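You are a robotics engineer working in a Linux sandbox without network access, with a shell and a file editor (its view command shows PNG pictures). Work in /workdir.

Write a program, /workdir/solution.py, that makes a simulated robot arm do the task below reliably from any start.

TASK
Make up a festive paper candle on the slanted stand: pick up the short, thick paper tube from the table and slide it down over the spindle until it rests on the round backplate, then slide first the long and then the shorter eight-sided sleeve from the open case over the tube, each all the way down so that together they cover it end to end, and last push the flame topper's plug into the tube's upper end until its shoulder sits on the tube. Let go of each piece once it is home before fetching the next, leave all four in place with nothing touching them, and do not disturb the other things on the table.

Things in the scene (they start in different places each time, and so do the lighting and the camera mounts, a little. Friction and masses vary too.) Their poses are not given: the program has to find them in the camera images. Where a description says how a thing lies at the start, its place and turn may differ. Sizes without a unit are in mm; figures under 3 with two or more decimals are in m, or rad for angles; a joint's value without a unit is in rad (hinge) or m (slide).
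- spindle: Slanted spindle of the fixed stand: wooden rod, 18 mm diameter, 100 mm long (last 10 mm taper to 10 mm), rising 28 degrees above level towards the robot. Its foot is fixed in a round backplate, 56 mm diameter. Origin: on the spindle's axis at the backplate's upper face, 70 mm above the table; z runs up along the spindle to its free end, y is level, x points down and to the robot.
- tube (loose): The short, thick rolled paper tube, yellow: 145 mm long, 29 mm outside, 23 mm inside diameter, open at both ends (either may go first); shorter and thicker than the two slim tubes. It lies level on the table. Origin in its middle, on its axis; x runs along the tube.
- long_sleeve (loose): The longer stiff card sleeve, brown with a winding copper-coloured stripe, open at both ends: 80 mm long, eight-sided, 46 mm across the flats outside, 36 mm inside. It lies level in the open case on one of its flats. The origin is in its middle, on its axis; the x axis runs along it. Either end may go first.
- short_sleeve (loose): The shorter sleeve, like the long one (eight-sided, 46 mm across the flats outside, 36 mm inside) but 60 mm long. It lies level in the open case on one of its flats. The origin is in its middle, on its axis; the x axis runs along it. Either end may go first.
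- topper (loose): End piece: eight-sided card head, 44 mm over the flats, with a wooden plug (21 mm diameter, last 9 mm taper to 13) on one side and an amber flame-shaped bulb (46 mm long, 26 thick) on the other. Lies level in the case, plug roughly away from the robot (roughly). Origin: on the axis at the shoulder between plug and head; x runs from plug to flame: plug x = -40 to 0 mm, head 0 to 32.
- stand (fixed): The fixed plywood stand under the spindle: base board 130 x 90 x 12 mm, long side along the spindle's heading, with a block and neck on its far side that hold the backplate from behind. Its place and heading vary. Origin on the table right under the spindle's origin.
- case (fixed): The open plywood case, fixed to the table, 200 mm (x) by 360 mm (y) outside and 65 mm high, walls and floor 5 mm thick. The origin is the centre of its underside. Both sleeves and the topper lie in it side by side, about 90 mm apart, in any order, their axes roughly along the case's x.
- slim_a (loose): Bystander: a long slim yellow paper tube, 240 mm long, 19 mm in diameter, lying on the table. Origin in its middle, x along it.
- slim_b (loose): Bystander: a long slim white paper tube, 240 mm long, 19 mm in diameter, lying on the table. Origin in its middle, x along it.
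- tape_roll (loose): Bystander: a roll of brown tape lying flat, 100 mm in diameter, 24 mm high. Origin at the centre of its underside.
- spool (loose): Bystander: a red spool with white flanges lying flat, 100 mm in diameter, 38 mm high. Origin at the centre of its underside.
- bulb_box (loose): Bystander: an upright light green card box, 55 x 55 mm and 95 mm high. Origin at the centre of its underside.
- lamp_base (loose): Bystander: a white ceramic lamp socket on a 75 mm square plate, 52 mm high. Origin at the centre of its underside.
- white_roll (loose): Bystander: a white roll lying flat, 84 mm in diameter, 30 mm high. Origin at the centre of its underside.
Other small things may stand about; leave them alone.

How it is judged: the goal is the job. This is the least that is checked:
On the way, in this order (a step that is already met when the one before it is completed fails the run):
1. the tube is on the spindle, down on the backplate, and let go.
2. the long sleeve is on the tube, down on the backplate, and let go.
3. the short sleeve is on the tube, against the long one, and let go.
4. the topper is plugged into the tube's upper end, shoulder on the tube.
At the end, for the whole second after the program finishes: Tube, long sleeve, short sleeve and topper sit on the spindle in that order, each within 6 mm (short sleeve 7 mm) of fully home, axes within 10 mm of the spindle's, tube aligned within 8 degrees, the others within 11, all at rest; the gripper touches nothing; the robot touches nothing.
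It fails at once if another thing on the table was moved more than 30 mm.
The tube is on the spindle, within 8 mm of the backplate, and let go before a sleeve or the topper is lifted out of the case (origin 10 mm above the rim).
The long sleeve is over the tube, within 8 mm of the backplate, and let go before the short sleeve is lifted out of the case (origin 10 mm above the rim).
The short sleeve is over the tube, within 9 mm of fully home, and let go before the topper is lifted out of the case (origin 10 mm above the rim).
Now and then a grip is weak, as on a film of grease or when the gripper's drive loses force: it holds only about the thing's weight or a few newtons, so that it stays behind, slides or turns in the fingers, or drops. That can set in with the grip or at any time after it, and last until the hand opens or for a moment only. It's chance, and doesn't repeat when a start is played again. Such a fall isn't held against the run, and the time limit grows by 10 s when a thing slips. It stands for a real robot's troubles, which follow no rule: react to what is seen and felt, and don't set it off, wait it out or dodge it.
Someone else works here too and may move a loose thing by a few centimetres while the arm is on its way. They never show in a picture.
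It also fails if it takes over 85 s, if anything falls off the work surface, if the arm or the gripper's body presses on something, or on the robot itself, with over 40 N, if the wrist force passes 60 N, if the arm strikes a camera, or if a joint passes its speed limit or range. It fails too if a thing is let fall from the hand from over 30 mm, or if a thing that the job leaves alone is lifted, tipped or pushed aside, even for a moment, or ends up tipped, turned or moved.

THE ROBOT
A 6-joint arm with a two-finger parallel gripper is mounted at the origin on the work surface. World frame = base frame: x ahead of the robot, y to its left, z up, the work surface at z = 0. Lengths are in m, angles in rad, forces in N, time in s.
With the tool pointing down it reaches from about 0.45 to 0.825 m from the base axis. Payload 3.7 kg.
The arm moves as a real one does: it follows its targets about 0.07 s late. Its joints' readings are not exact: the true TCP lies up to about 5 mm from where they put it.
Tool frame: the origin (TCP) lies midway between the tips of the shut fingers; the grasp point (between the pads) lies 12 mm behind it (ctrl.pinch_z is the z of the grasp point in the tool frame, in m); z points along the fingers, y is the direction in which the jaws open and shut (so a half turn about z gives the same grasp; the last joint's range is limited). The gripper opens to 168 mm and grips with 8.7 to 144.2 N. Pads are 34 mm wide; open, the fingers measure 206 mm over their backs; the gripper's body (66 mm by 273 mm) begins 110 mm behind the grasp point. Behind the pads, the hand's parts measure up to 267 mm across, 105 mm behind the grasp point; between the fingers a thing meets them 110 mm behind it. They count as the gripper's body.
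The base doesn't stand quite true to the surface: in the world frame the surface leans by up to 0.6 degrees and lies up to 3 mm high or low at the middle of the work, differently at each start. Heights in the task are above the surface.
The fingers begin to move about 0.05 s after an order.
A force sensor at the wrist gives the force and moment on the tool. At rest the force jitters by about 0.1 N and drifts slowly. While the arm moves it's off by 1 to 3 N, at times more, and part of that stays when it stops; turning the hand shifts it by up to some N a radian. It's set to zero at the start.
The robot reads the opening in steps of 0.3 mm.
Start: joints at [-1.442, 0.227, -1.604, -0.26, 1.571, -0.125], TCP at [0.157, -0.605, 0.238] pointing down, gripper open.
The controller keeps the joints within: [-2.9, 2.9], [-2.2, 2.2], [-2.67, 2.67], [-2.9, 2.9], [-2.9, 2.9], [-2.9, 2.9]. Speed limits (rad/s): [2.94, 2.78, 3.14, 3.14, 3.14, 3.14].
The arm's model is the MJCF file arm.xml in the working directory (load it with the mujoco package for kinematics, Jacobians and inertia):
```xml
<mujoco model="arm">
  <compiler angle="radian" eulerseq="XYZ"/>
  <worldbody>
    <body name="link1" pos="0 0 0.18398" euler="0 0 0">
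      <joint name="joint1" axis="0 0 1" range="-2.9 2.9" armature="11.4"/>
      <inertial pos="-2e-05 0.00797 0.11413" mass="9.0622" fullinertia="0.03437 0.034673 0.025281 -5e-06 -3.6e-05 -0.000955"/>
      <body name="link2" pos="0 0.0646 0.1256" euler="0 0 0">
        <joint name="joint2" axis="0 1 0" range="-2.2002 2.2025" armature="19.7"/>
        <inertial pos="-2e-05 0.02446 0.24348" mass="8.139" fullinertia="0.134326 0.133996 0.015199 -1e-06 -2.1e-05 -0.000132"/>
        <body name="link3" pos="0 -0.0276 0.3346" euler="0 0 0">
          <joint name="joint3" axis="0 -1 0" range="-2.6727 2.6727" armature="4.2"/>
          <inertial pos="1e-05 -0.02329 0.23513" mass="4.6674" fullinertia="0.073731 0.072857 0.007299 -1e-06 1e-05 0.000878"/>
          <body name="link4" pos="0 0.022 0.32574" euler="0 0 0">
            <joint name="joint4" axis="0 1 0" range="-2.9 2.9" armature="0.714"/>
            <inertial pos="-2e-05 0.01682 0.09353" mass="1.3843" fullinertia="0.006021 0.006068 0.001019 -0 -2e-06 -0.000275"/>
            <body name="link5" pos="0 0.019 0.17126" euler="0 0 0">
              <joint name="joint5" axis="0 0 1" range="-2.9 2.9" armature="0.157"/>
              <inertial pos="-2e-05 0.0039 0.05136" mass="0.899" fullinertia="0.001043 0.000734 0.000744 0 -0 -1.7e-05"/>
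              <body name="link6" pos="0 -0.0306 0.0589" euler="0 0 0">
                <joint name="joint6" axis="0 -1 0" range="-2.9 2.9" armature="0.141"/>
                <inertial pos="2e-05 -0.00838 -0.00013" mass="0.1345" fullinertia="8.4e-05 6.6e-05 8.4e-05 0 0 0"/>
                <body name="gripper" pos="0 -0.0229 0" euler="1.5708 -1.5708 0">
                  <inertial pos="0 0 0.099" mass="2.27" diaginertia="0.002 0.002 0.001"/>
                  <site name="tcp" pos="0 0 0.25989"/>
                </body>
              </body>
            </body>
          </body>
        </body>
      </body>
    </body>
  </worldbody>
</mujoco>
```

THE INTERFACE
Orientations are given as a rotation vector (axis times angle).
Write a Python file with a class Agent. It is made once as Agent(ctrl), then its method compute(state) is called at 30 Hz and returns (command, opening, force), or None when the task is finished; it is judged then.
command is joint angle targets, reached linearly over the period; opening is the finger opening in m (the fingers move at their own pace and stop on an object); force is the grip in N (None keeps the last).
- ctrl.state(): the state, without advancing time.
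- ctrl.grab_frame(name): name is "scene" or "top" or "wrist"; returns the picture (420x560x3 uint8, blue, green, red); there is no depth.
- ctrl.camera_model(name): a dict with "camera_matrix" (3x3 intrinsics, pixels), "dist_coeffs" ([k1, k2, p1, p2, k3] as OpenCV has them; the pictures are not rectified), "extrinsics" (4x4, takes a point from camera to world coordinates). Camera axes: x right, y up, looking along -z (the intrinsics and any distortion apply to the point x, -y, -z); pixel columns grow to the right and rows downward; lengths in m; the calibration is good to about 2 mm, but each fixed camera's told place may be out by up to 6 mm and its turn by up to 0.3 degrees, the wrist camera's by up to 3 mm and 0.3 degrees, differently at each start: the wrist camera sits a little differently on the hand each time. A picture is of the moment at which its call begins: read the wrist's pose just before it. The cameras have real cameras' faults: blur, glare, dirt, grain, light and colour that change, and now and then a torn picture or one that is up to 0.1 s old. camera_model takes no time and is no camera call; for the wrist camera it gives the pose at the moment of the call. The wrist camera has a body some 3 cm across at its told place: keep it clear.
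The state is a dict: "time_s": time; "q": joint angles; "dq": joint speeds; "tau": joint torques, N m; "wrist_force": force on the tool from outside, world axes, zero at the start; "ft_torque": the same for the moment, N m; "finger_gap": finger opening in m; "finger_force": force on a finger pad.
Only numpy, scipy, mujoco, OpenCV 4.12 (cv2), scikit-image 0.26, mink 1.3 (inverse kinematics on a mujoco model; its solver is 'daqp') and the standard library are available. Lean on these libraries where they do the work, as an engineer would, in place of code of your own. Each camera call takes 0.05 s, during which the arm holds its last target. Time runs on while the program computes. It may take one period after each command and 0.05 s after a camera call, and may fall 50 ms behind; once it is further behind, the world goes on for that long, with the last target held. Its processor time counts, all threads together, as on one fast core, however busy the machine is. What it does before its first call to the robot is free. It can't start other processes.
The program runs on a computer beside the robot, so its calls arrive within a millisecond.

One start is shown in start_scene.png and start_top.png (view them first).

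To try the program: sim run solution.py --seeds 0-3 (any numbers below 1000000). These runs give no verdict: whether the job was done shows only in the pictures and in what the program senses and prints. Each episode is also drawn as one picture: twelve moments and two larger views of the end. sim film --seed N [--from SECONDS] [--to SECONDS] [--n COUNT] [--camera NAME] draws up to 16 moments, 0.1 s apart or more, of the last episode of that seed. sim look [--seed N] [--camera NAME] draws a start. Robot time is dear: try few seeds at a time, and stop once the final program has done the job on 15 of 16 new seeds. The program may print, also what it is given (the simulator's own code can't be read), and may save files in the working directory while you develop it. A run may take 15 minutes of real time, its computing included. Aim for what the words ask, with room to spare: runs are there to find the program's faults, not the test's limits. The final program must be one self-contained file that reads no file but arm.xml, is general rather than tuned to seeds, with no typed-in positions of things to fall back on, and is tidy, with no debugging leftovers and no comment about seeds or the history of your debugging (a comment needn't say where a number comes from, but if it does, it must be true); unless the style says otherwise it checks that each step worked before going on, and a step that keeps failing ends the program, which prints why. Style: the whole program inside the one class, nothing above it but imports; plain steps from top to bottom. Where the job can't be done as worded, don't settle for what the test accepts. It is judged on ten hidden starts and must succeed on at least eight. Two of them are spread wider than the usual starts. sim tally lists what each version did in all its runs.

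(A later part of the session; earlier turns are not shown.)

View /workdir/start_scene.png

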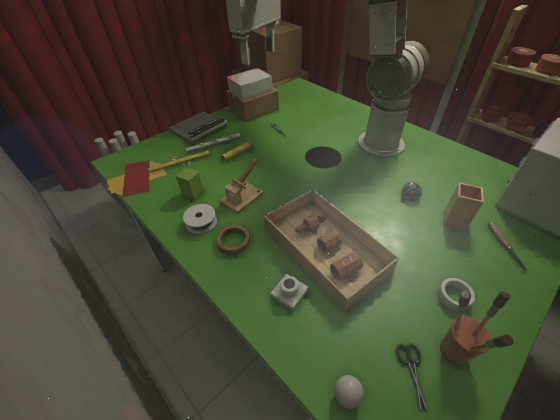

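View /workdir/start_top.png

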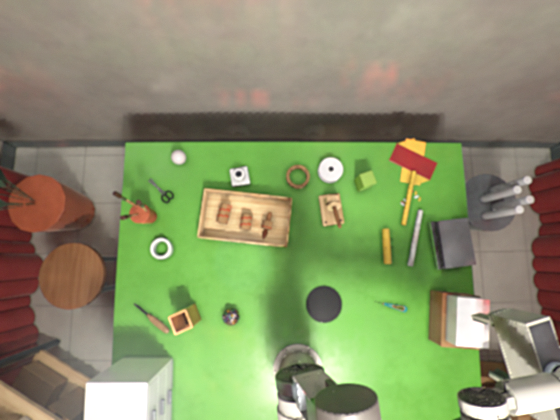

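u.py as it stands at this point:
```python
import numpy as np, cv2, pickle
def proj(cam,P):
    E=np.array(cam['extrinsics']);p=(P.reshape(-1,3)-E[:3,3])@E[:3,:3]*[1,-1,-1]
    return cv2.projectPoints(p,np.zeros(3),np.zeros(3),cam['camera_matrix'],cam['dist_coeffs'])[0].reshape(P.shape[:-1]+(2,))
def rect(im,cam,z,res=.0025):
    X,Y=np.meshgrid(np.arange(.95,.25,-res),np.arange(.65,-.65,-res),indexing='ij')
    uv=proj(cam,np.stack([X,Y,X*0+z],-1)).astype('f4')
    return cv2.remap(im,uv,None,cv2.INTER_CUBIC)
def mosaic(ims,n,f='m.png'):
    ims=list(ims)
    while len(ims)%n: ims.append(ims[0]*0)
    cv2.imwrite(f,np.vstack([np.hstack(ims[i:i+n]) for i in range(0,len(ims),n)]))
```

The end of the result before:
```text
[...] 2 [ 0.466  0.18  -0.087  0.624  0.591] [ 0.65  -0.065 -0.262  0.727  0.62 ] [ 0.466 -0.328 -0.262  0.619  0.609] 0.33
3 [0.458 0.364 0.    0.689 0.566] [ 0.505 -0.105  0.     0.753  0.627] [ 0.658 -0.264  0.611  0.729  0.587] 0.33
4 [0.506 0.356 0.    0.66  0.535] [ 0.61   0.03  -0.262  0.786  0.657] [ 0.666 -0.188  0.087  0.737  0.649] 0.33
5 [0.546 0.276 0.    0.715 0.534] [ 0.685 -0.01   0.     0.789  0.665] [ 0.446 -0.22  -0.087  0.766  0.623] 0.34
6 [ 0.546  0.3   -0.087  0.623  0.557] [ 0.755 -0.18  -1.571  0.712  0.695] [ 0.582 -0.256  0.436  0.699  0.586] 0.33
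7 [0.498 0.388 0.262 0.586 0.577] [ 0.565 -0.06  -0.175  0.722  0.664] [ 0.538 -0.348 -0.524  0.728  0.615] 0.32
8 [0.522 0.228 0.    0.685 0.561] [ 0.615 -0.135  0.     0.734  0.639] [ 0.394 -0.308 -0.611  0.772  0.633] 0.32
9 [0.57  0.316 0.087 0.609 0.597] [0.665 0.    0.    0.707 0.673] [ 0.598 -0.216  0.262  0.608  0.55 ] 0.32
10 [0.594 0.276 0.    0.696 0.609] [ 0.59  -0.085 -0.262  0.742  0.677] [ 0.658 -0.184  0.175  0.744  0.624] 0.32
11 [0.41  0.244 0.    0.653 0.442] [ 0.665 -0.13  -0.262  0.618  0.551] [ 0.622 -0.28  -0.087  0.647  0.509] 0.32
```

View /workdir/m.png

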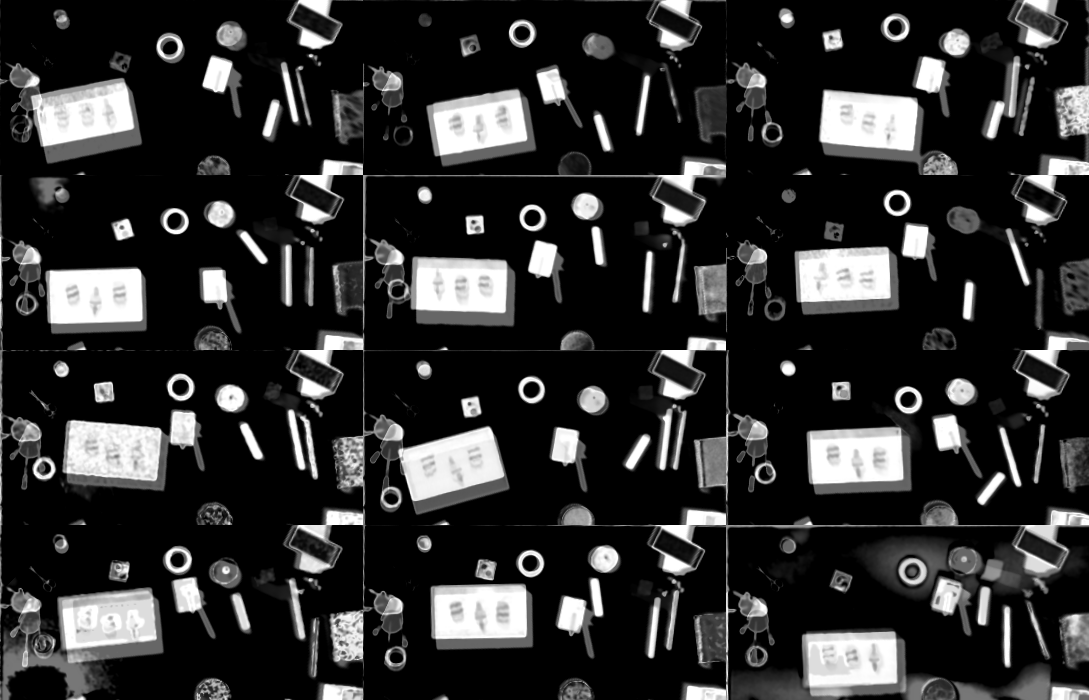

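```bash
cd /workdir; { cat u.py; sed '/^from u/d;/^if __name__/,$d' coarse.py; cat <<'E'
import mujoco, mink
from scipy.spatial.transform import Rotation as Ro
def pose(p,yaw,pitch=0,roll=0):
    T=np.eye(4);T[:3,:3]=Ro.from_euler('ZYX',[yaw,pitch,np.pi+roll]).as_matrix();T[:3,3]=p;return T
class Agent:
    def __init__(s,c):
        s.c=c;s.m=mujoco.MjModel.from_xml_path('arm.xml');s.cf=mink.Configuration(s.m)
        s.task=mink.FrameTask('tcp','site',1,.3);s.log=[];s.open=.168;s.g=s.run()
    def compute(s,st):
        s.st=st;return next(s.g,None)
    def fk(s,q):
        s.cf.update(q);return s.cf.get_transform_frame_to_world('tcp','site').as_matrix()
    def ik(s,T):
        s.cf.update(s.q);s.task.set_target(mink.SE3.from_matrix(T))
        for i in range(60):
            v=mink.solve_ik(s.cf,[s.task],1,'daqp',1e-5);s.cf.integrate_inplace(v,min(1,.3/abs(v).max()))
            if abs(v).max()<1e-5:break
        return s.cf.q
    def go(s,T,tag=None):
        q0=s.q;q1=s.ik(T);n=int(30*max(.7,abs(q1-q0).max()*1.2))
        for i in range(1,n+9):
            u=min(1,i/n);s.q=q0+(q1-q0)*u**3*(10-15*u+6*u*u);yield s.q,s.open,20
        if tag:
            st=s.c.state();cam=s.c.camera_model('wrist');s.log.append((tag,s.c.grab_frame('wrist'),cam,s.fk(st['q']),st['finger_gap']))
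            print(tag,st['time_s'],q1.round(2),(s.fk(st['q'])-T)[:3,3].round(4),st['wrist_force'].round(1),st['finger_gap'])
    def run(s):
        s.q=s.st['q'];V=[(s.c.grab_frame(n),s.c.camera_model(n)) for n in('top','scene')]
        case,stand,tube=[r[0] for r in coarse(V)]
        yield from s.go(pose([*tube[:2],.16],tube[2]),'tube')
        s.open=.07
        yield from s.go(pose([*tube[:2],.08],tube[2]),'tube')
        h=np.array([np.cos(stand[2]),np.sin(stand[2]),0]);l=np.cross([0,0,1],h);o=np.array([*stand[:2],0])
        s.open=.168
        yield from s.go(pose([*tube[:2],.18],tube[2]))
        yield from s.go(pose(o-.06*h-.04*l+[0,0,.19],stand[2],0,.55),'stand')
        yield from s.go(pose(o-.06*h+.04*l+[0,0,.19],stand[2],0,-.55),'stand')
        yield from s.go(pose(o-.08*h+[0,0,.16],stand[2],0),'stand')
        s.open=.03
        yield from s.go(pose(o-.17*h+[0,0,.16],stand[2],.489),'stand')
        s.open=.168
        yield from s.go(pose([*case[:2],.2],case[2]),'case')
        s.open=.07
        yield from s.go(pose([*case[:2],.1],case[2]),'case')
        s.open=0
        yield from s.go(pose([*case[:2],.08],case[2]),'case')
        f='d/w_%d.pkl'%(abs(V[0][1]['extrinsics'][0][3])*1e7%1e5);pickle.dump(s.log,open(f,'wb'));print(f)
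E
} > ex2.py; sim run ex2.py --seeds 0-3; for k in 0:39188 1:63345 2:54757 3:84913; do mv d/w_${k#*:}.pkl d/w${k%:*}.pkl; done
python -c "
from u import *
for k,f in((0,'m.png'),(1,'m2.png')): mosaic([l[1] for l in pickle.load(open(f'd/w{k}.pkl','rb'))],3,f)"
```

View /workdir/m.png

View /workdir/m2.png

```text
seed 0: ran (13.09 s, 0.41 s of it while the program computed)
  peaks (forces smoothed over 0.04 s; joint_speed as a share of its limit): {'wrist_N': 9.95, 'joint_speed': 0.58}
  printed:
    tube 1.575 [-0.75  0.19 -1.91 -0.53  1.57 -0.4 ] [-0.0008 -0.001   0.0003] [-3.9 -1.4 -0.1] 0.16809100000000002
    tube 2.5917 [-0.75  0.35 -2.   -0.79  1.57 -0.4 ] [ 0.0003 -0.0006  0.0014] [-3.4 -1.   0.2] 0.06993
    stand 4.575 [-0.64  0.26 -1.7  -0.17  2.08 -0.43] [-0.0004 -0.0003 -0.0002] [-3.7 -1.4  0.9] 0.16809100000000002
    stand 6.125 [ 0.02  0.37 -1.6  -0.23  1.05  0.33] [-0.0002 -0.0014  0.0003] [-3.8 -1.5 -0.9] 0.16809100000000002
    stand 7.1417 [-0.31  0.19 -1.91 -0.53  1.57 -0.04] [ 0.0001  0.0019 -0.0011] [-3.6 -0.7  0.2] 0.16809100000000002
    stand 8.3583 [-0.3   0.35 -1.47  0.24  1.55 -0.04] [0.0006 0.0003 0.0003] [-3.5 -1.6  1.9] 0.030044
    case 9.7083 [ 0.57  0.32 -1.6  -0.36  1.57  0.4 ] [ 0.0009 -0.0013  0.0002] [-4.1 -3.2 -0.2] 0.16809100000000002
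    case 10.725 [ 0.57  0.47 -1.75 -0.64  1.57  0.4 ] [ 0.0007 -0.      0.0015] [-4.4 -2.8  0.5] 0.06993
    case 11.7417 [ 0.57  0.5  -1.76 -0.7   1.57  0.4 ] [-0.0001 -0.0001 -0.0003] [-4.3 -2.9  0. ] 0.000518
    d/w_39188.pkl
seed 1: ran (12.83 s, 0.38 s of it while the program computed)
  peaks (forces smoothed over 0.04 s; joint_speed as a share of its limit): {'wrist_N': 10.04, 'joint_speed': 0.56}
  printed:
    tube 1.7167 [-0.63 -0.15 -2.26 -0.54  1.57 -0.89] [-0.0009 -0.0007 -0.0007] [ 0.3  3.2 -0.2] 0.16809100000000002
    tube 2.7333 [-0.63  0.06 -2.38 -0.88  1.57 -0.89] [ 0.0006 -0.0008  0.0016] [0.4 3.7 0.3] 0.06993
    stand 4.85 [-0.47  0.32 -1.51  0.13  1.97 -0.81] [ 0.0004 -0.0006  0.0023] [0.9 2.6 1.1] 0.16809100000000002
    stand 6.3 [ 0.19  0.09 -2.13 -0.69  1.02 -0.08] [-0.0004 -0.0016 -0.0007] [ 0.4  4.2 -1. ] 0.16809100000000002
    stand 7.3167 [-0.2   0.04 -2.08 -0.55  1.57 -0.46] [0.0003 0.0019 0.0001] [0.4 3.8 0.1] 0.16809100000000002
    stand 8.4333 [-0.15  0.18 -1.7   0.14  1.38 -0.37] [0.0006 0.0007 0.0005] [ 1.3  3.9 -1.3] 0.030303
    case 9.45 [ 0.41  0.01 -1.97 -0.41  1.57  0.24] [-0.     -0.0015 -0.0009] [ 0.9  3.1 -0.3] 0.164465
    case 10.4667 [ 0.41  0.2  -2.13 -0.76  1.57  0.24] [ 0.0009 -0.0001  0.0015] [0.7 3.5 0.4] 0.06993
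    case 11.4833 [ 0.41  0.25 -2.15 -0.83  1.57  0.24] [ 0.     -0.0001 -0.    ] [0.7 3.4 0.1] 0.000518
    d/w_63345.pkl
seed 2: ran (12.82 s, 0.38 s of it while the program computed)
  peaks (forces smoothed over 0.04 s; joint_speed as a share of its limit): {'wrist_N': 9.24, 'joint_speed': 0.56}; upsets: ['tube was moved 19 mm at 1.1 s']
  printed:
    tube 1.575 [-0.75  0.17 -1.93 -0.53  1.57 -0.48] [-0.001  -0.0007  0.0001] [-0.5  0.6  0.2] 0.16809100000000002
    tube 2.5917 [-0.75  0.33 -2.03 -0.79  1.57 -0.48] [ 0.0003 -0.0007  0.0014] [0.  1.  0.3] 0.06993
    stand 4.575 [-0.56  0.2  -1.81 -0.26  2.09 -0.35] [-0.0005 -0.0009 -0.0008] [-0.1  0.6  0.6] 0.16809100000000002
    stand 6.125 [ 0.11  0.39 -1.54 -0.14  1.06  0.43] [-0.     -0.0015 -0.    ] [ 0.1  0.9 -0.4] 0.16809100000000002
    stand 7.1417 [-0.21  0.18 -1.93 -0.53  1.57  0.05] [-0.0005  0.0019 -0.0015] [ 0.4  1.3 -0.1] 0.16809100000000002
    stand 8.3583 [-0.22  0.33 -1.5   0.23  1.59  0.04] [0.0006 0.0003 0.0003] [-0.1  0.8 -0.3] 0.030044
    case 9.4417 [ 0.21 -0.11 -2.09 -0.41  1.57  0.3 ] [-0.0004 -0.0013 -0.002 ] [ 0.2  0.6 -0.5] 0.167055
    case 10.4583 [ 0.21  0.1  -2.26 -0.78  1.57  0.3 ] [ 0.0008 -0.0002  0.0014] [-0.1  1.   0.4] 0.06993
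    case 11.475 [ 0.21  0.15 -2.28 -0.86  1.57  0.3 ] [0. 0. 0.] [-0.3  0.8  0.2] 0.000518
    d/w_54757.pkl
seed 3: ran (13.16 s, 0.34 s of it while the program computed)
  peaks (forces smoothed over 0.04 s; joint_speed as a share of its limit): {'wrist_N': 41.22, 'joint_speed': 0.56}; upsets: ['tube was moved 25 mm at 1.2 s']
  printed:
    tube 1.875 [-0.49  0.54 -1.41 -0.39  1.57 -1.1 ] [-0.0006 -0.0016  0.0002] [-1.2 -1.  -0.3] 0.16809100000000002
    tube 2.8917 [-0.49  0.66 -1.51 -0.59  1.57 -1.1 ] [ 0.0043 -0.0074  0.008 ] [-2.4 -8.5 33.5] 0.070189
    stand 4.875 [-0.75  0.04 -1.84  0.09  1.96 -0.83] [-0.0005  0.0013 -0.0027] [-0.7  0.4 -0.9] 0.16809100000000002
    stand 6.2917 [ 0.05 -0.17 -2.31 -0.54  1.02  0.05] [-0.0001 -0.0014 -0.    ] [-1.  -0.1 -0.5] 0.16809100000000002
    stand 7.3083 [-0.42 -0.25 -2.34 -0.51  1.57 -0.42] [ 0.0005  0.0016 -0.    ] [-1.   0.2 -0.5] 0.16809100000000002
    stand 8.3917 [-0.37 -0.08 -1.98  0.13  1.4  -0.33] [0.0004 0.0006 0.0003] [-1.  -0.3  0.3] 0.030821
    case 9.775 [ 0.54  0.15 -1.82 -0.4   1.57  0.54] [ 0.0007 -0.0015 -0.0003] [-0.7 -0.3  0.1] 0.16809100000000002
    case 10.7917 [ 0.54  0.32 -1.97 -0.72  1.57  0.54] [0.0008 0.0001 0.0017] [-1.1  0.2  0.1] 0.06993
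    case 11.8083 [ 0.54  0.36 -1.99 -0.78  1.57  0.54] [-0.     -0.     -0.0001] [-1.2  0.1 -0.4] 0.000518
    d/w_84913.pkl
seed 0 drawn, picture: /workdir/pics/film_18_0.png
seed 1 drawn, picture: /workdir/pics/film_18_1.png
seed 2 drawn, picture: /workdir/pics/film_18_2.png
seed 3 drawn, picture: /workdir/pics/film_18_3.png
4 run
```

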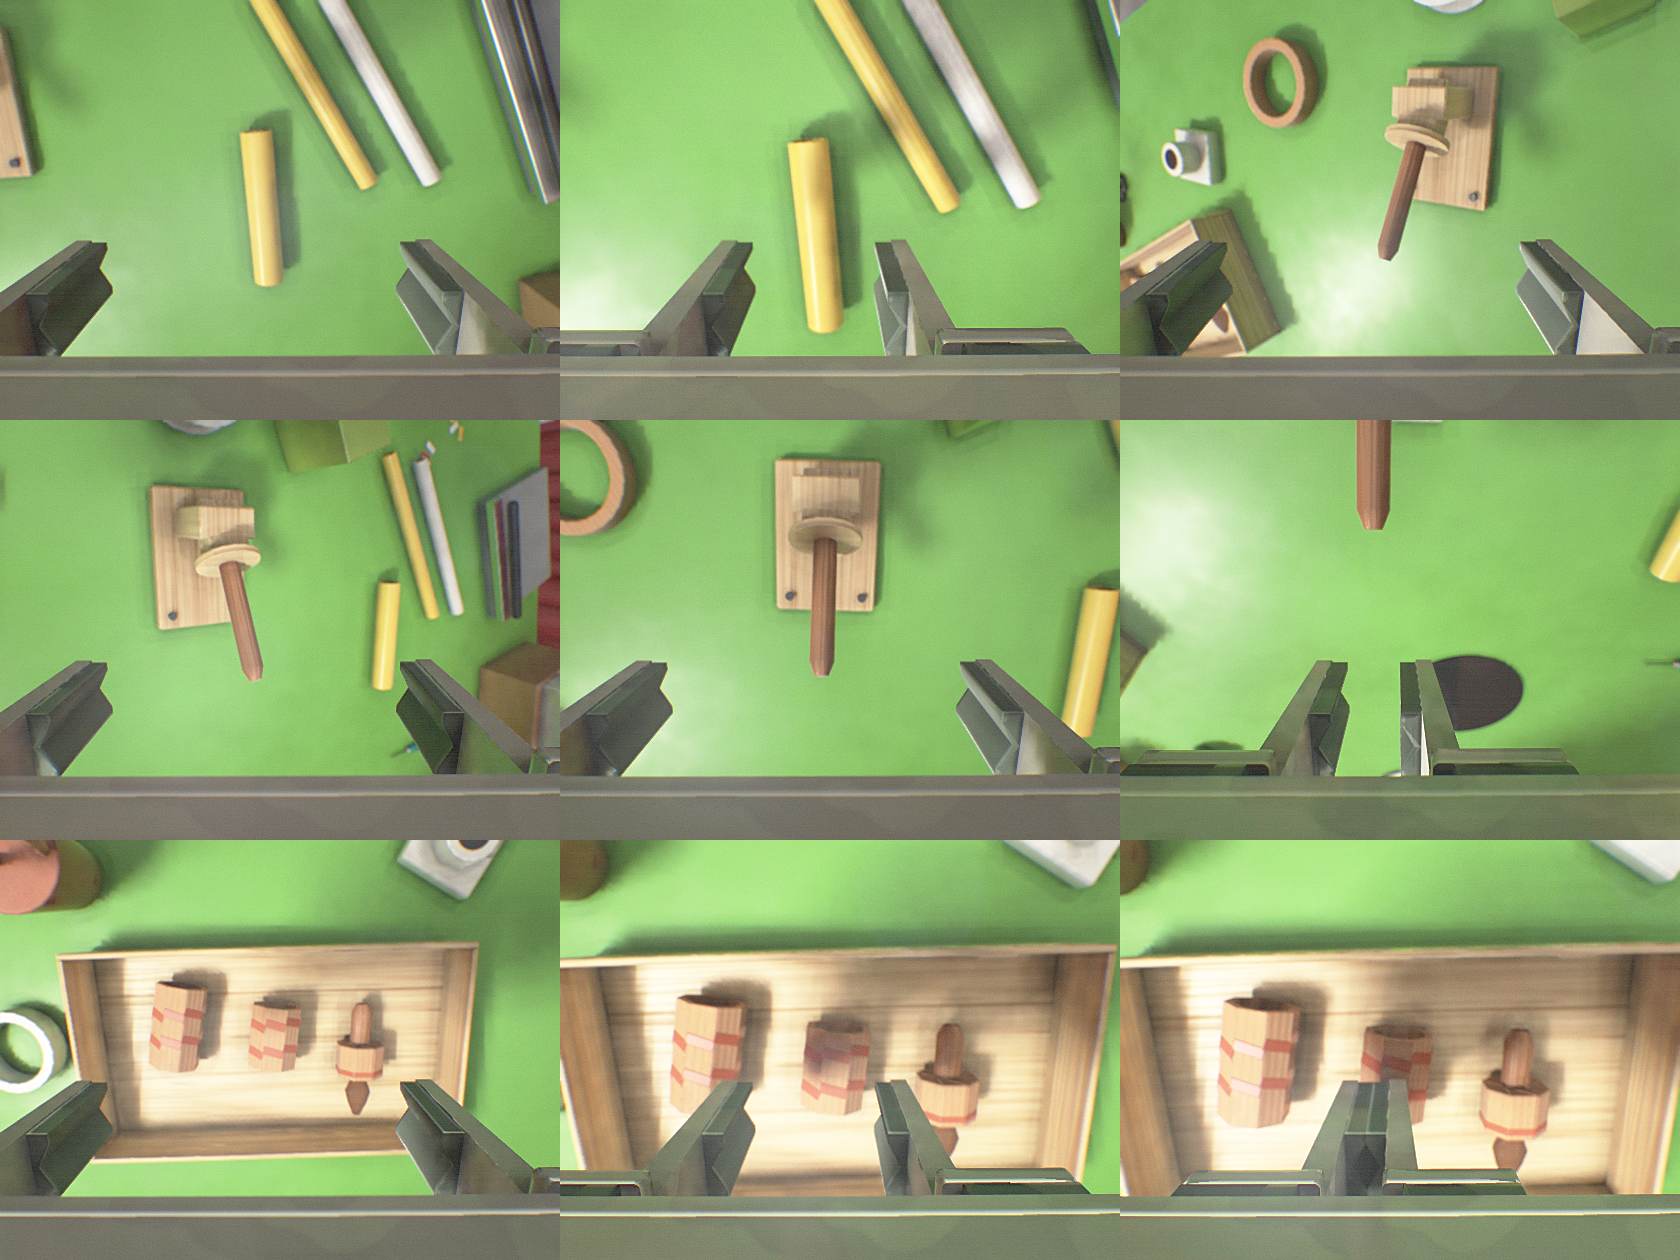

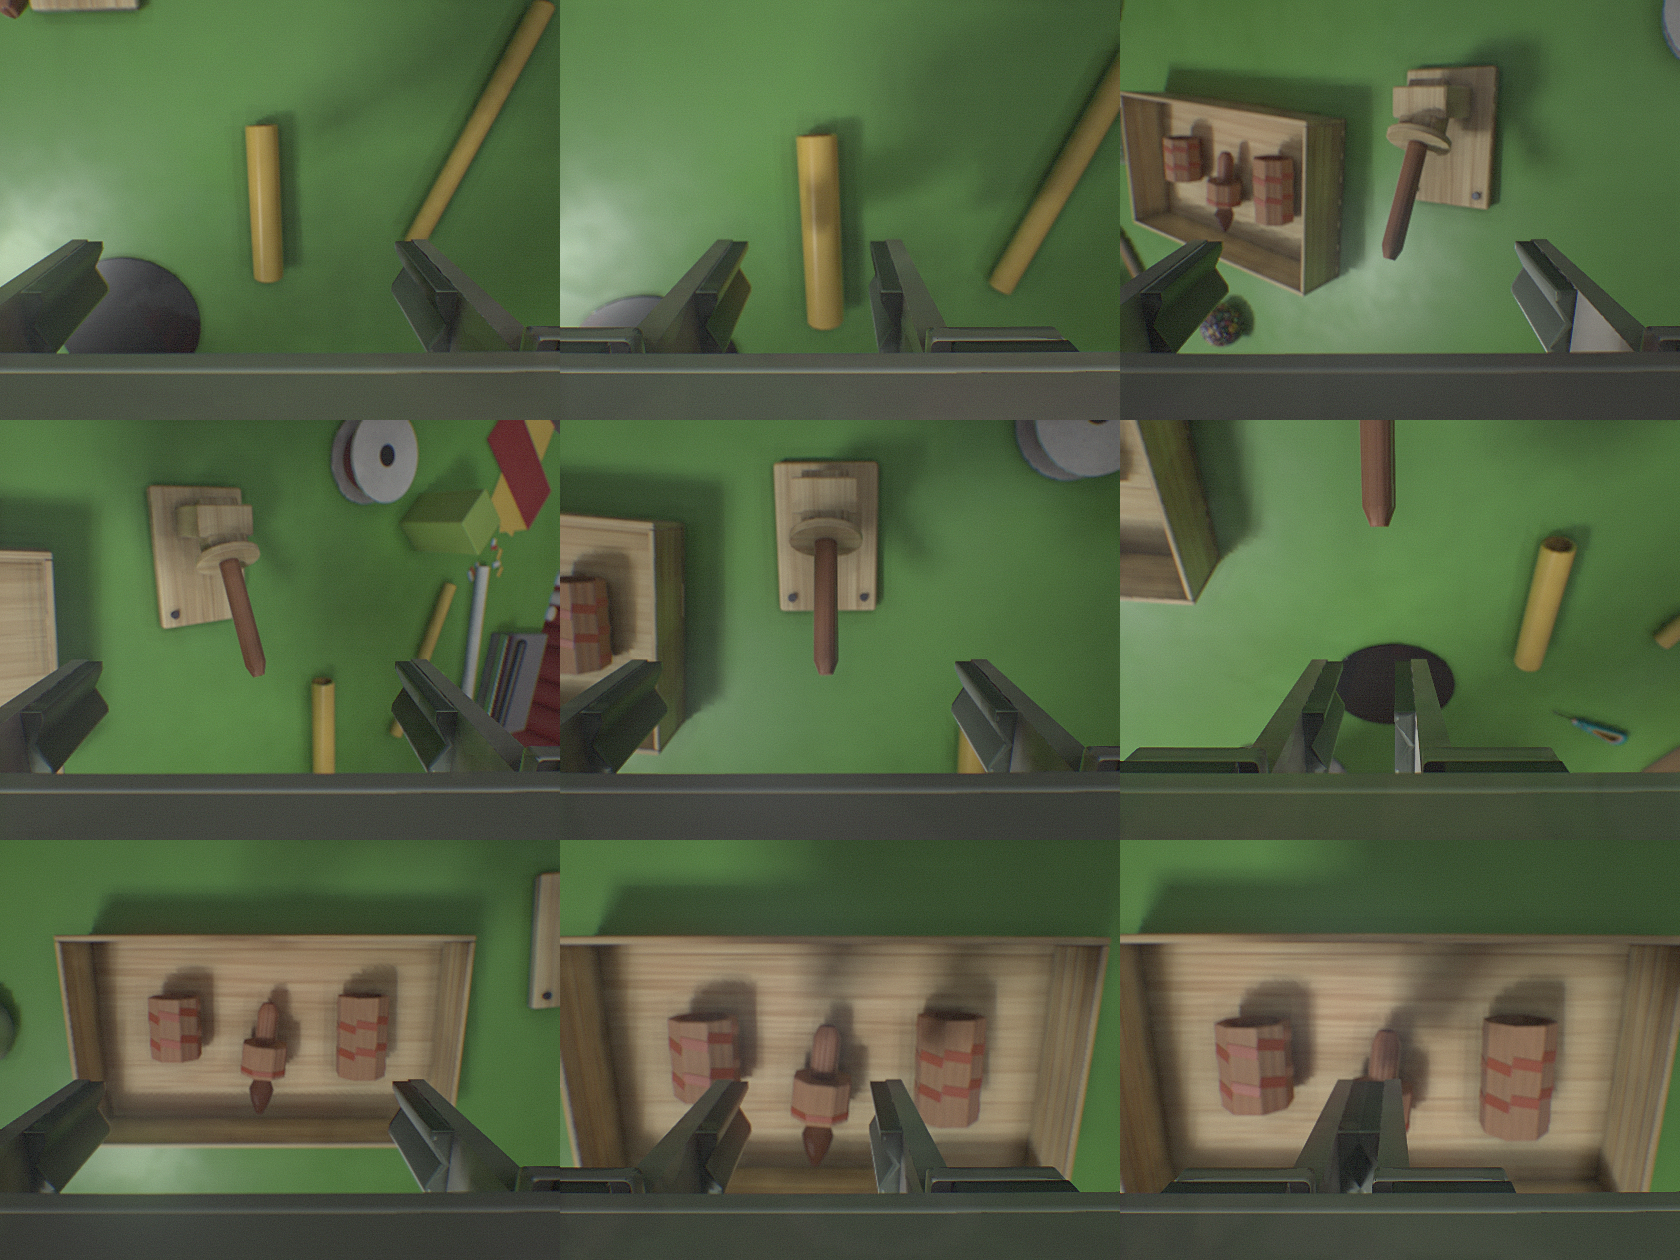

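```bash
cd /workdir; sim film --seed 3 --from 1.8 --to 3.3 --n 6;python -c "
from u import *
mosaic([l[1] for l in pickle.load(open(f'd/w3.pkl','rb'))],3)"
```

View /workdir/pics/film_18_3.png

View /workdir/m.png

```text
picture: /workdir/pics/part_0_3.png
```

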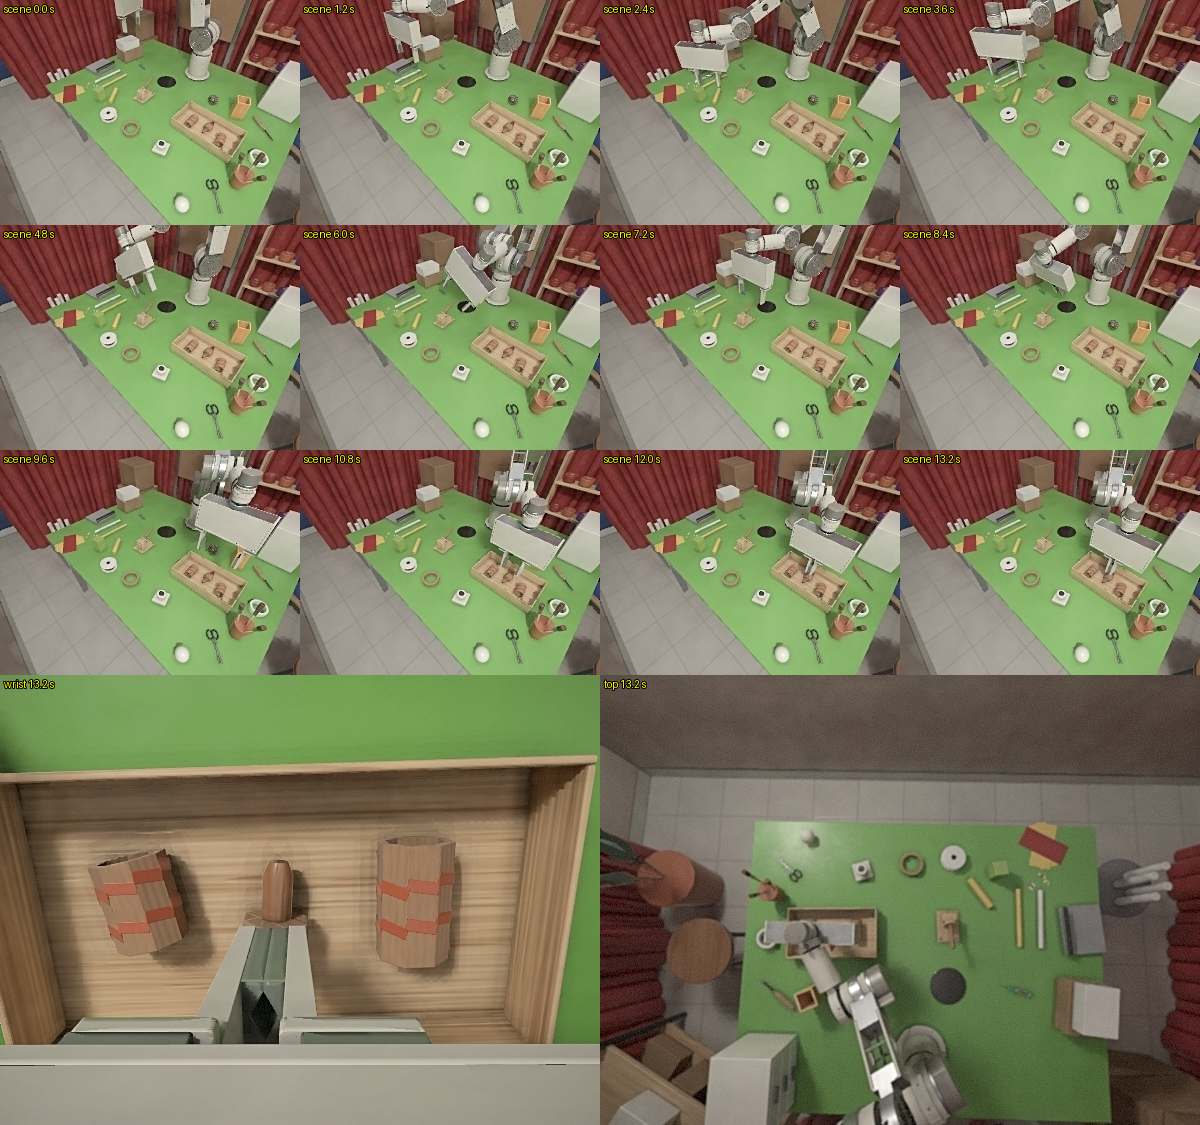

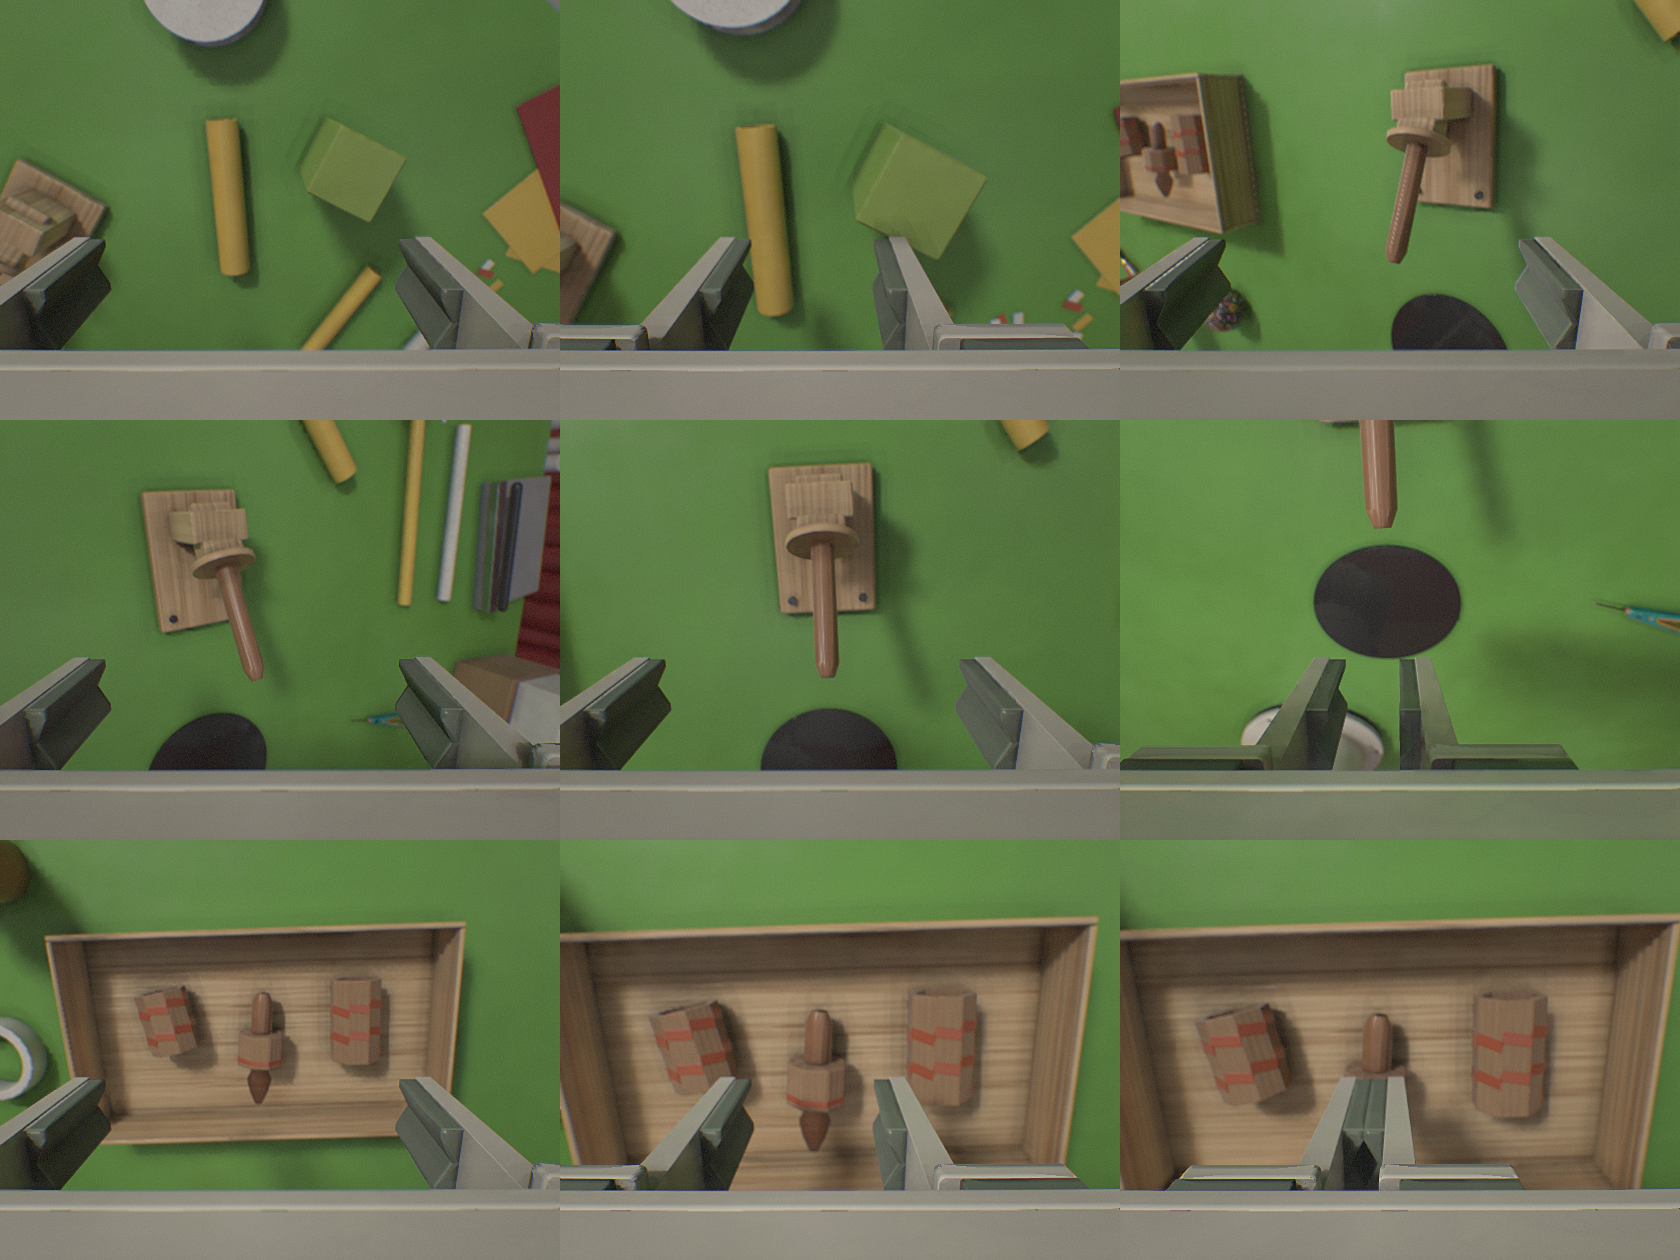

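```bash
cd /workdir; python -c "
from u import *
L=pickle.load(open('d/w3.pkl','rb'));o=[]
for k in(4,5):
  tag,im,cam,T,gap=L[k]
  big=cv2.resize(cv2.convertScaleAbs(im,alpha=1.5),None,fx=3,fy=3,interpolation=cv2.INTER_CUBIC)
  for s in(-1,1):
   for x in(-.017,.017):
    for y in(0,.019):
     for z in(0,-.03,-.06,-.09):
      p=proj(cam,T[:3,:3]@np.array([x,s*(gap/2+y),z])+T[:3,3]);cv2.circle(big,tuple((p*3+1).round().astype(int)),2,(0,0,255) if x>0 else (255,255,0),-1)
  o.append(big[660:1110])
mosaic(o,1)
o=[]
for i in range(4):
  im=pickle.load(open(f'd/w{i}.pkl','rb'))[6][1][60:340]
  b,g,r=cv2.split(np.log(cv2.GaussianBlur(im.astype('f4'),(0,0),1)+8))
  o+=[im]+[cv2.cvtColor(np.clip(f*500+80,0,255).astype('u1'),8) for f in(r-g,r-g-.7*(g-b))]
mosaic(o,3,'m2.png')
"
```

View /workdir/m.png

View /workdir/m2.png

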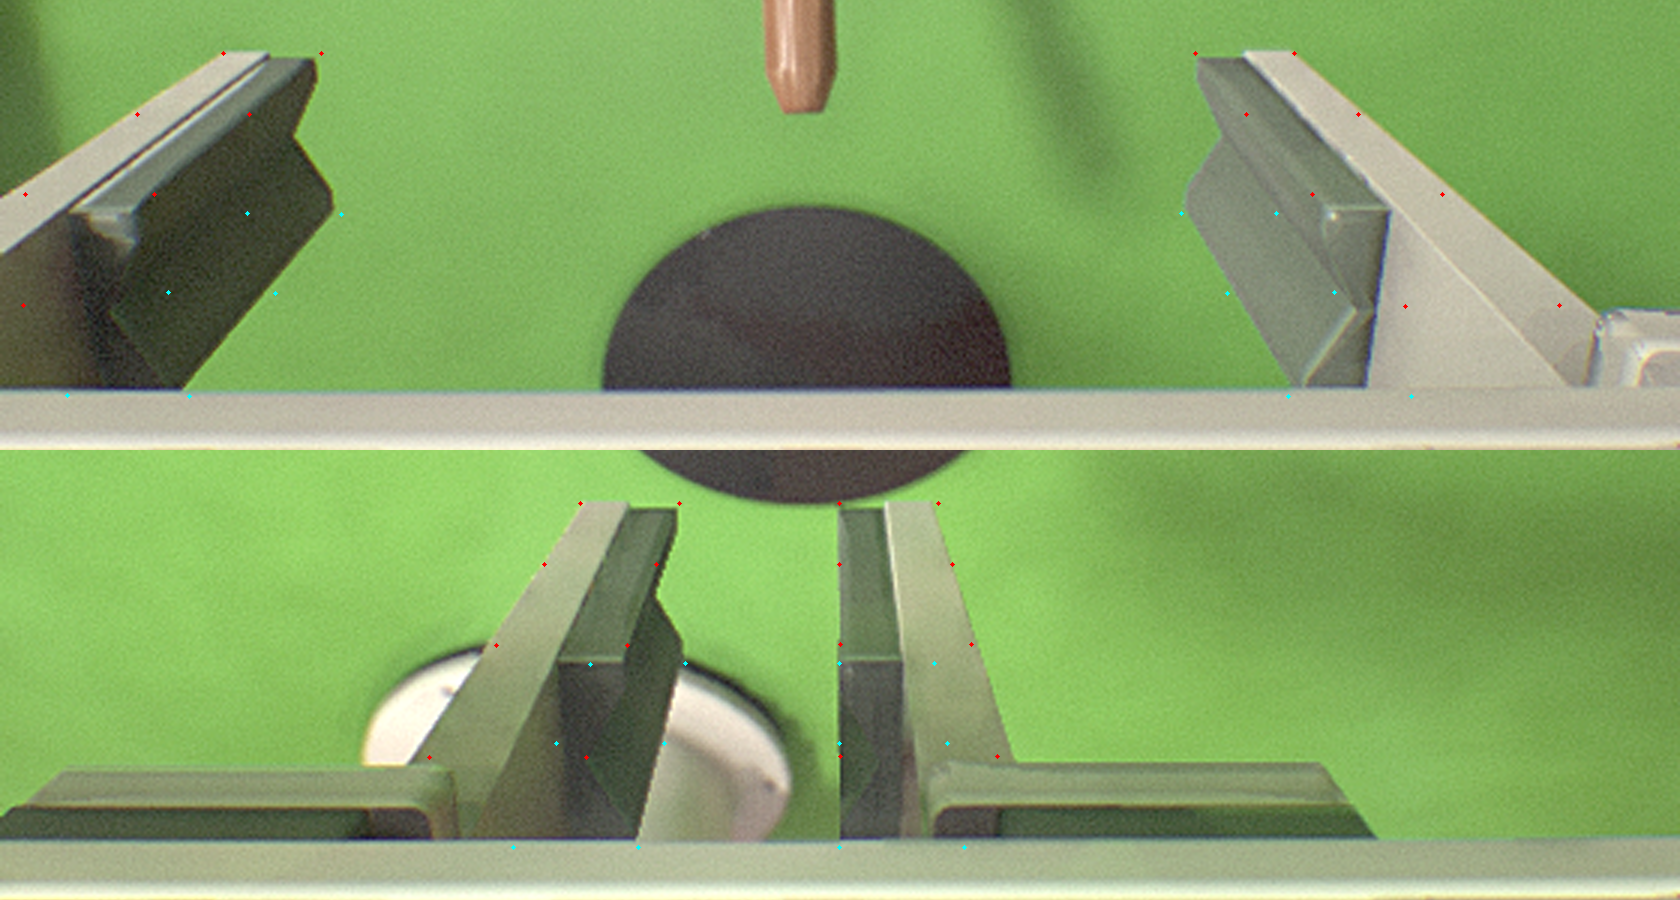

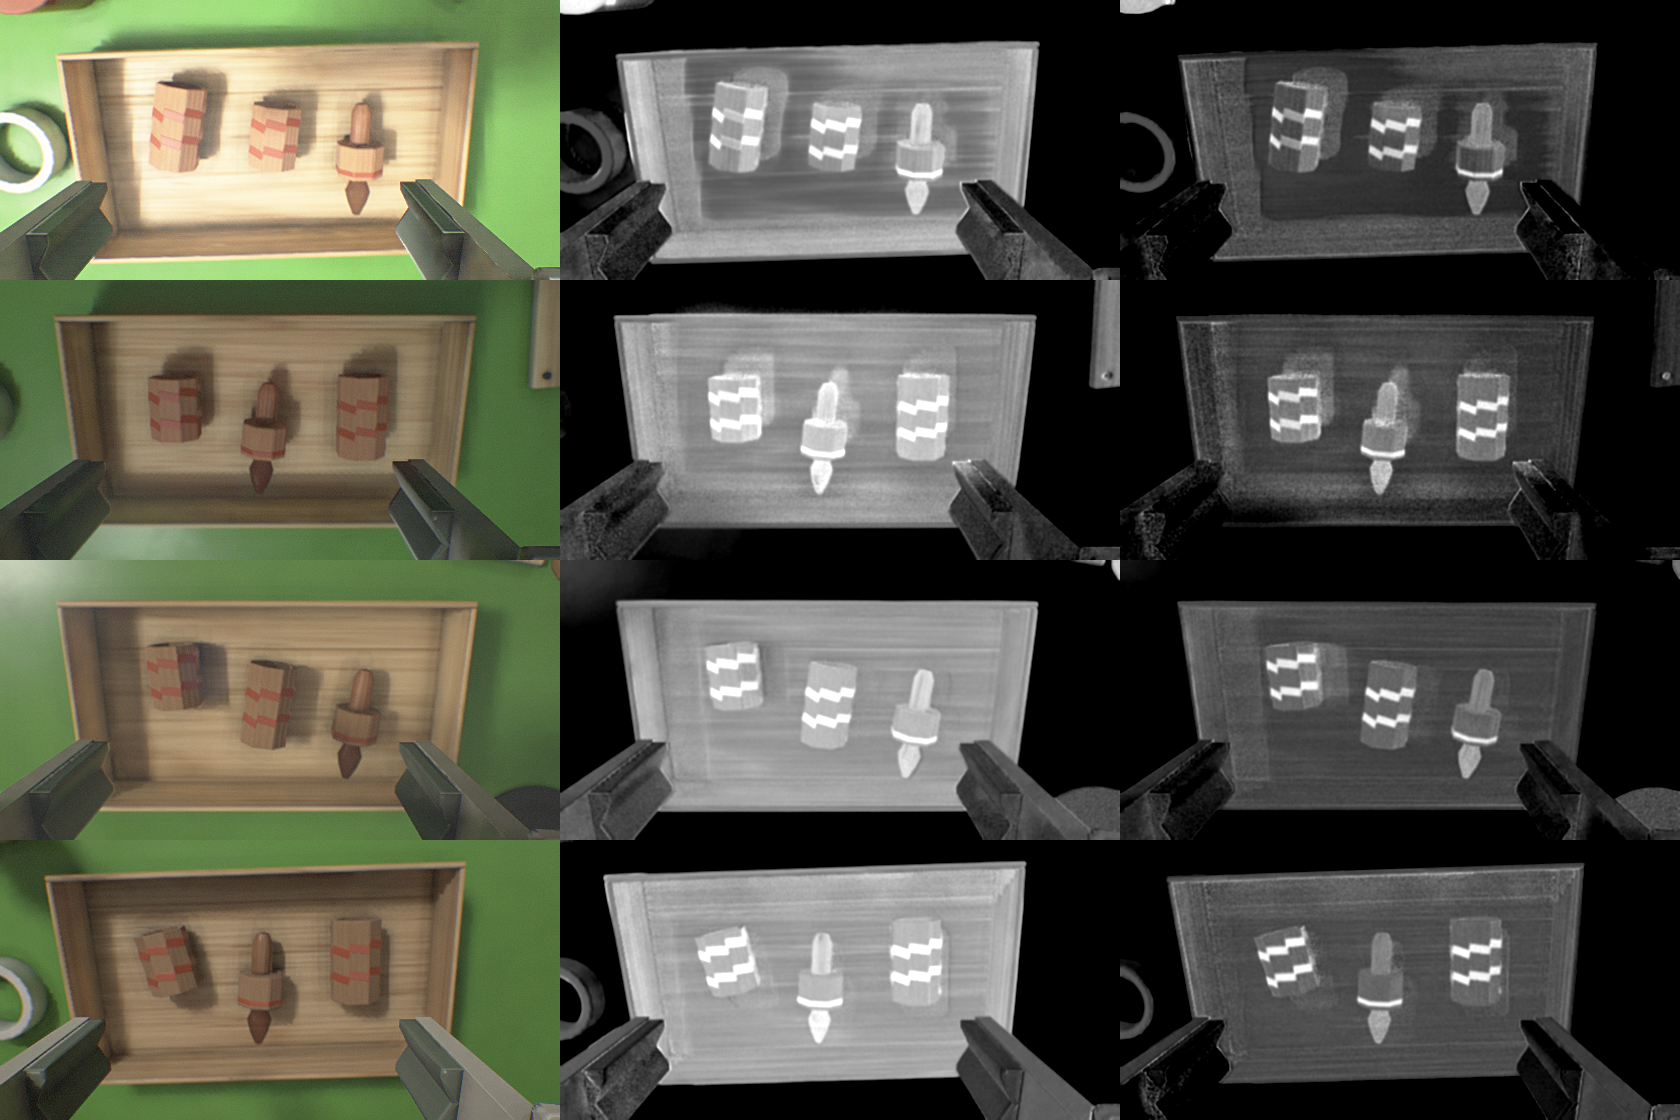

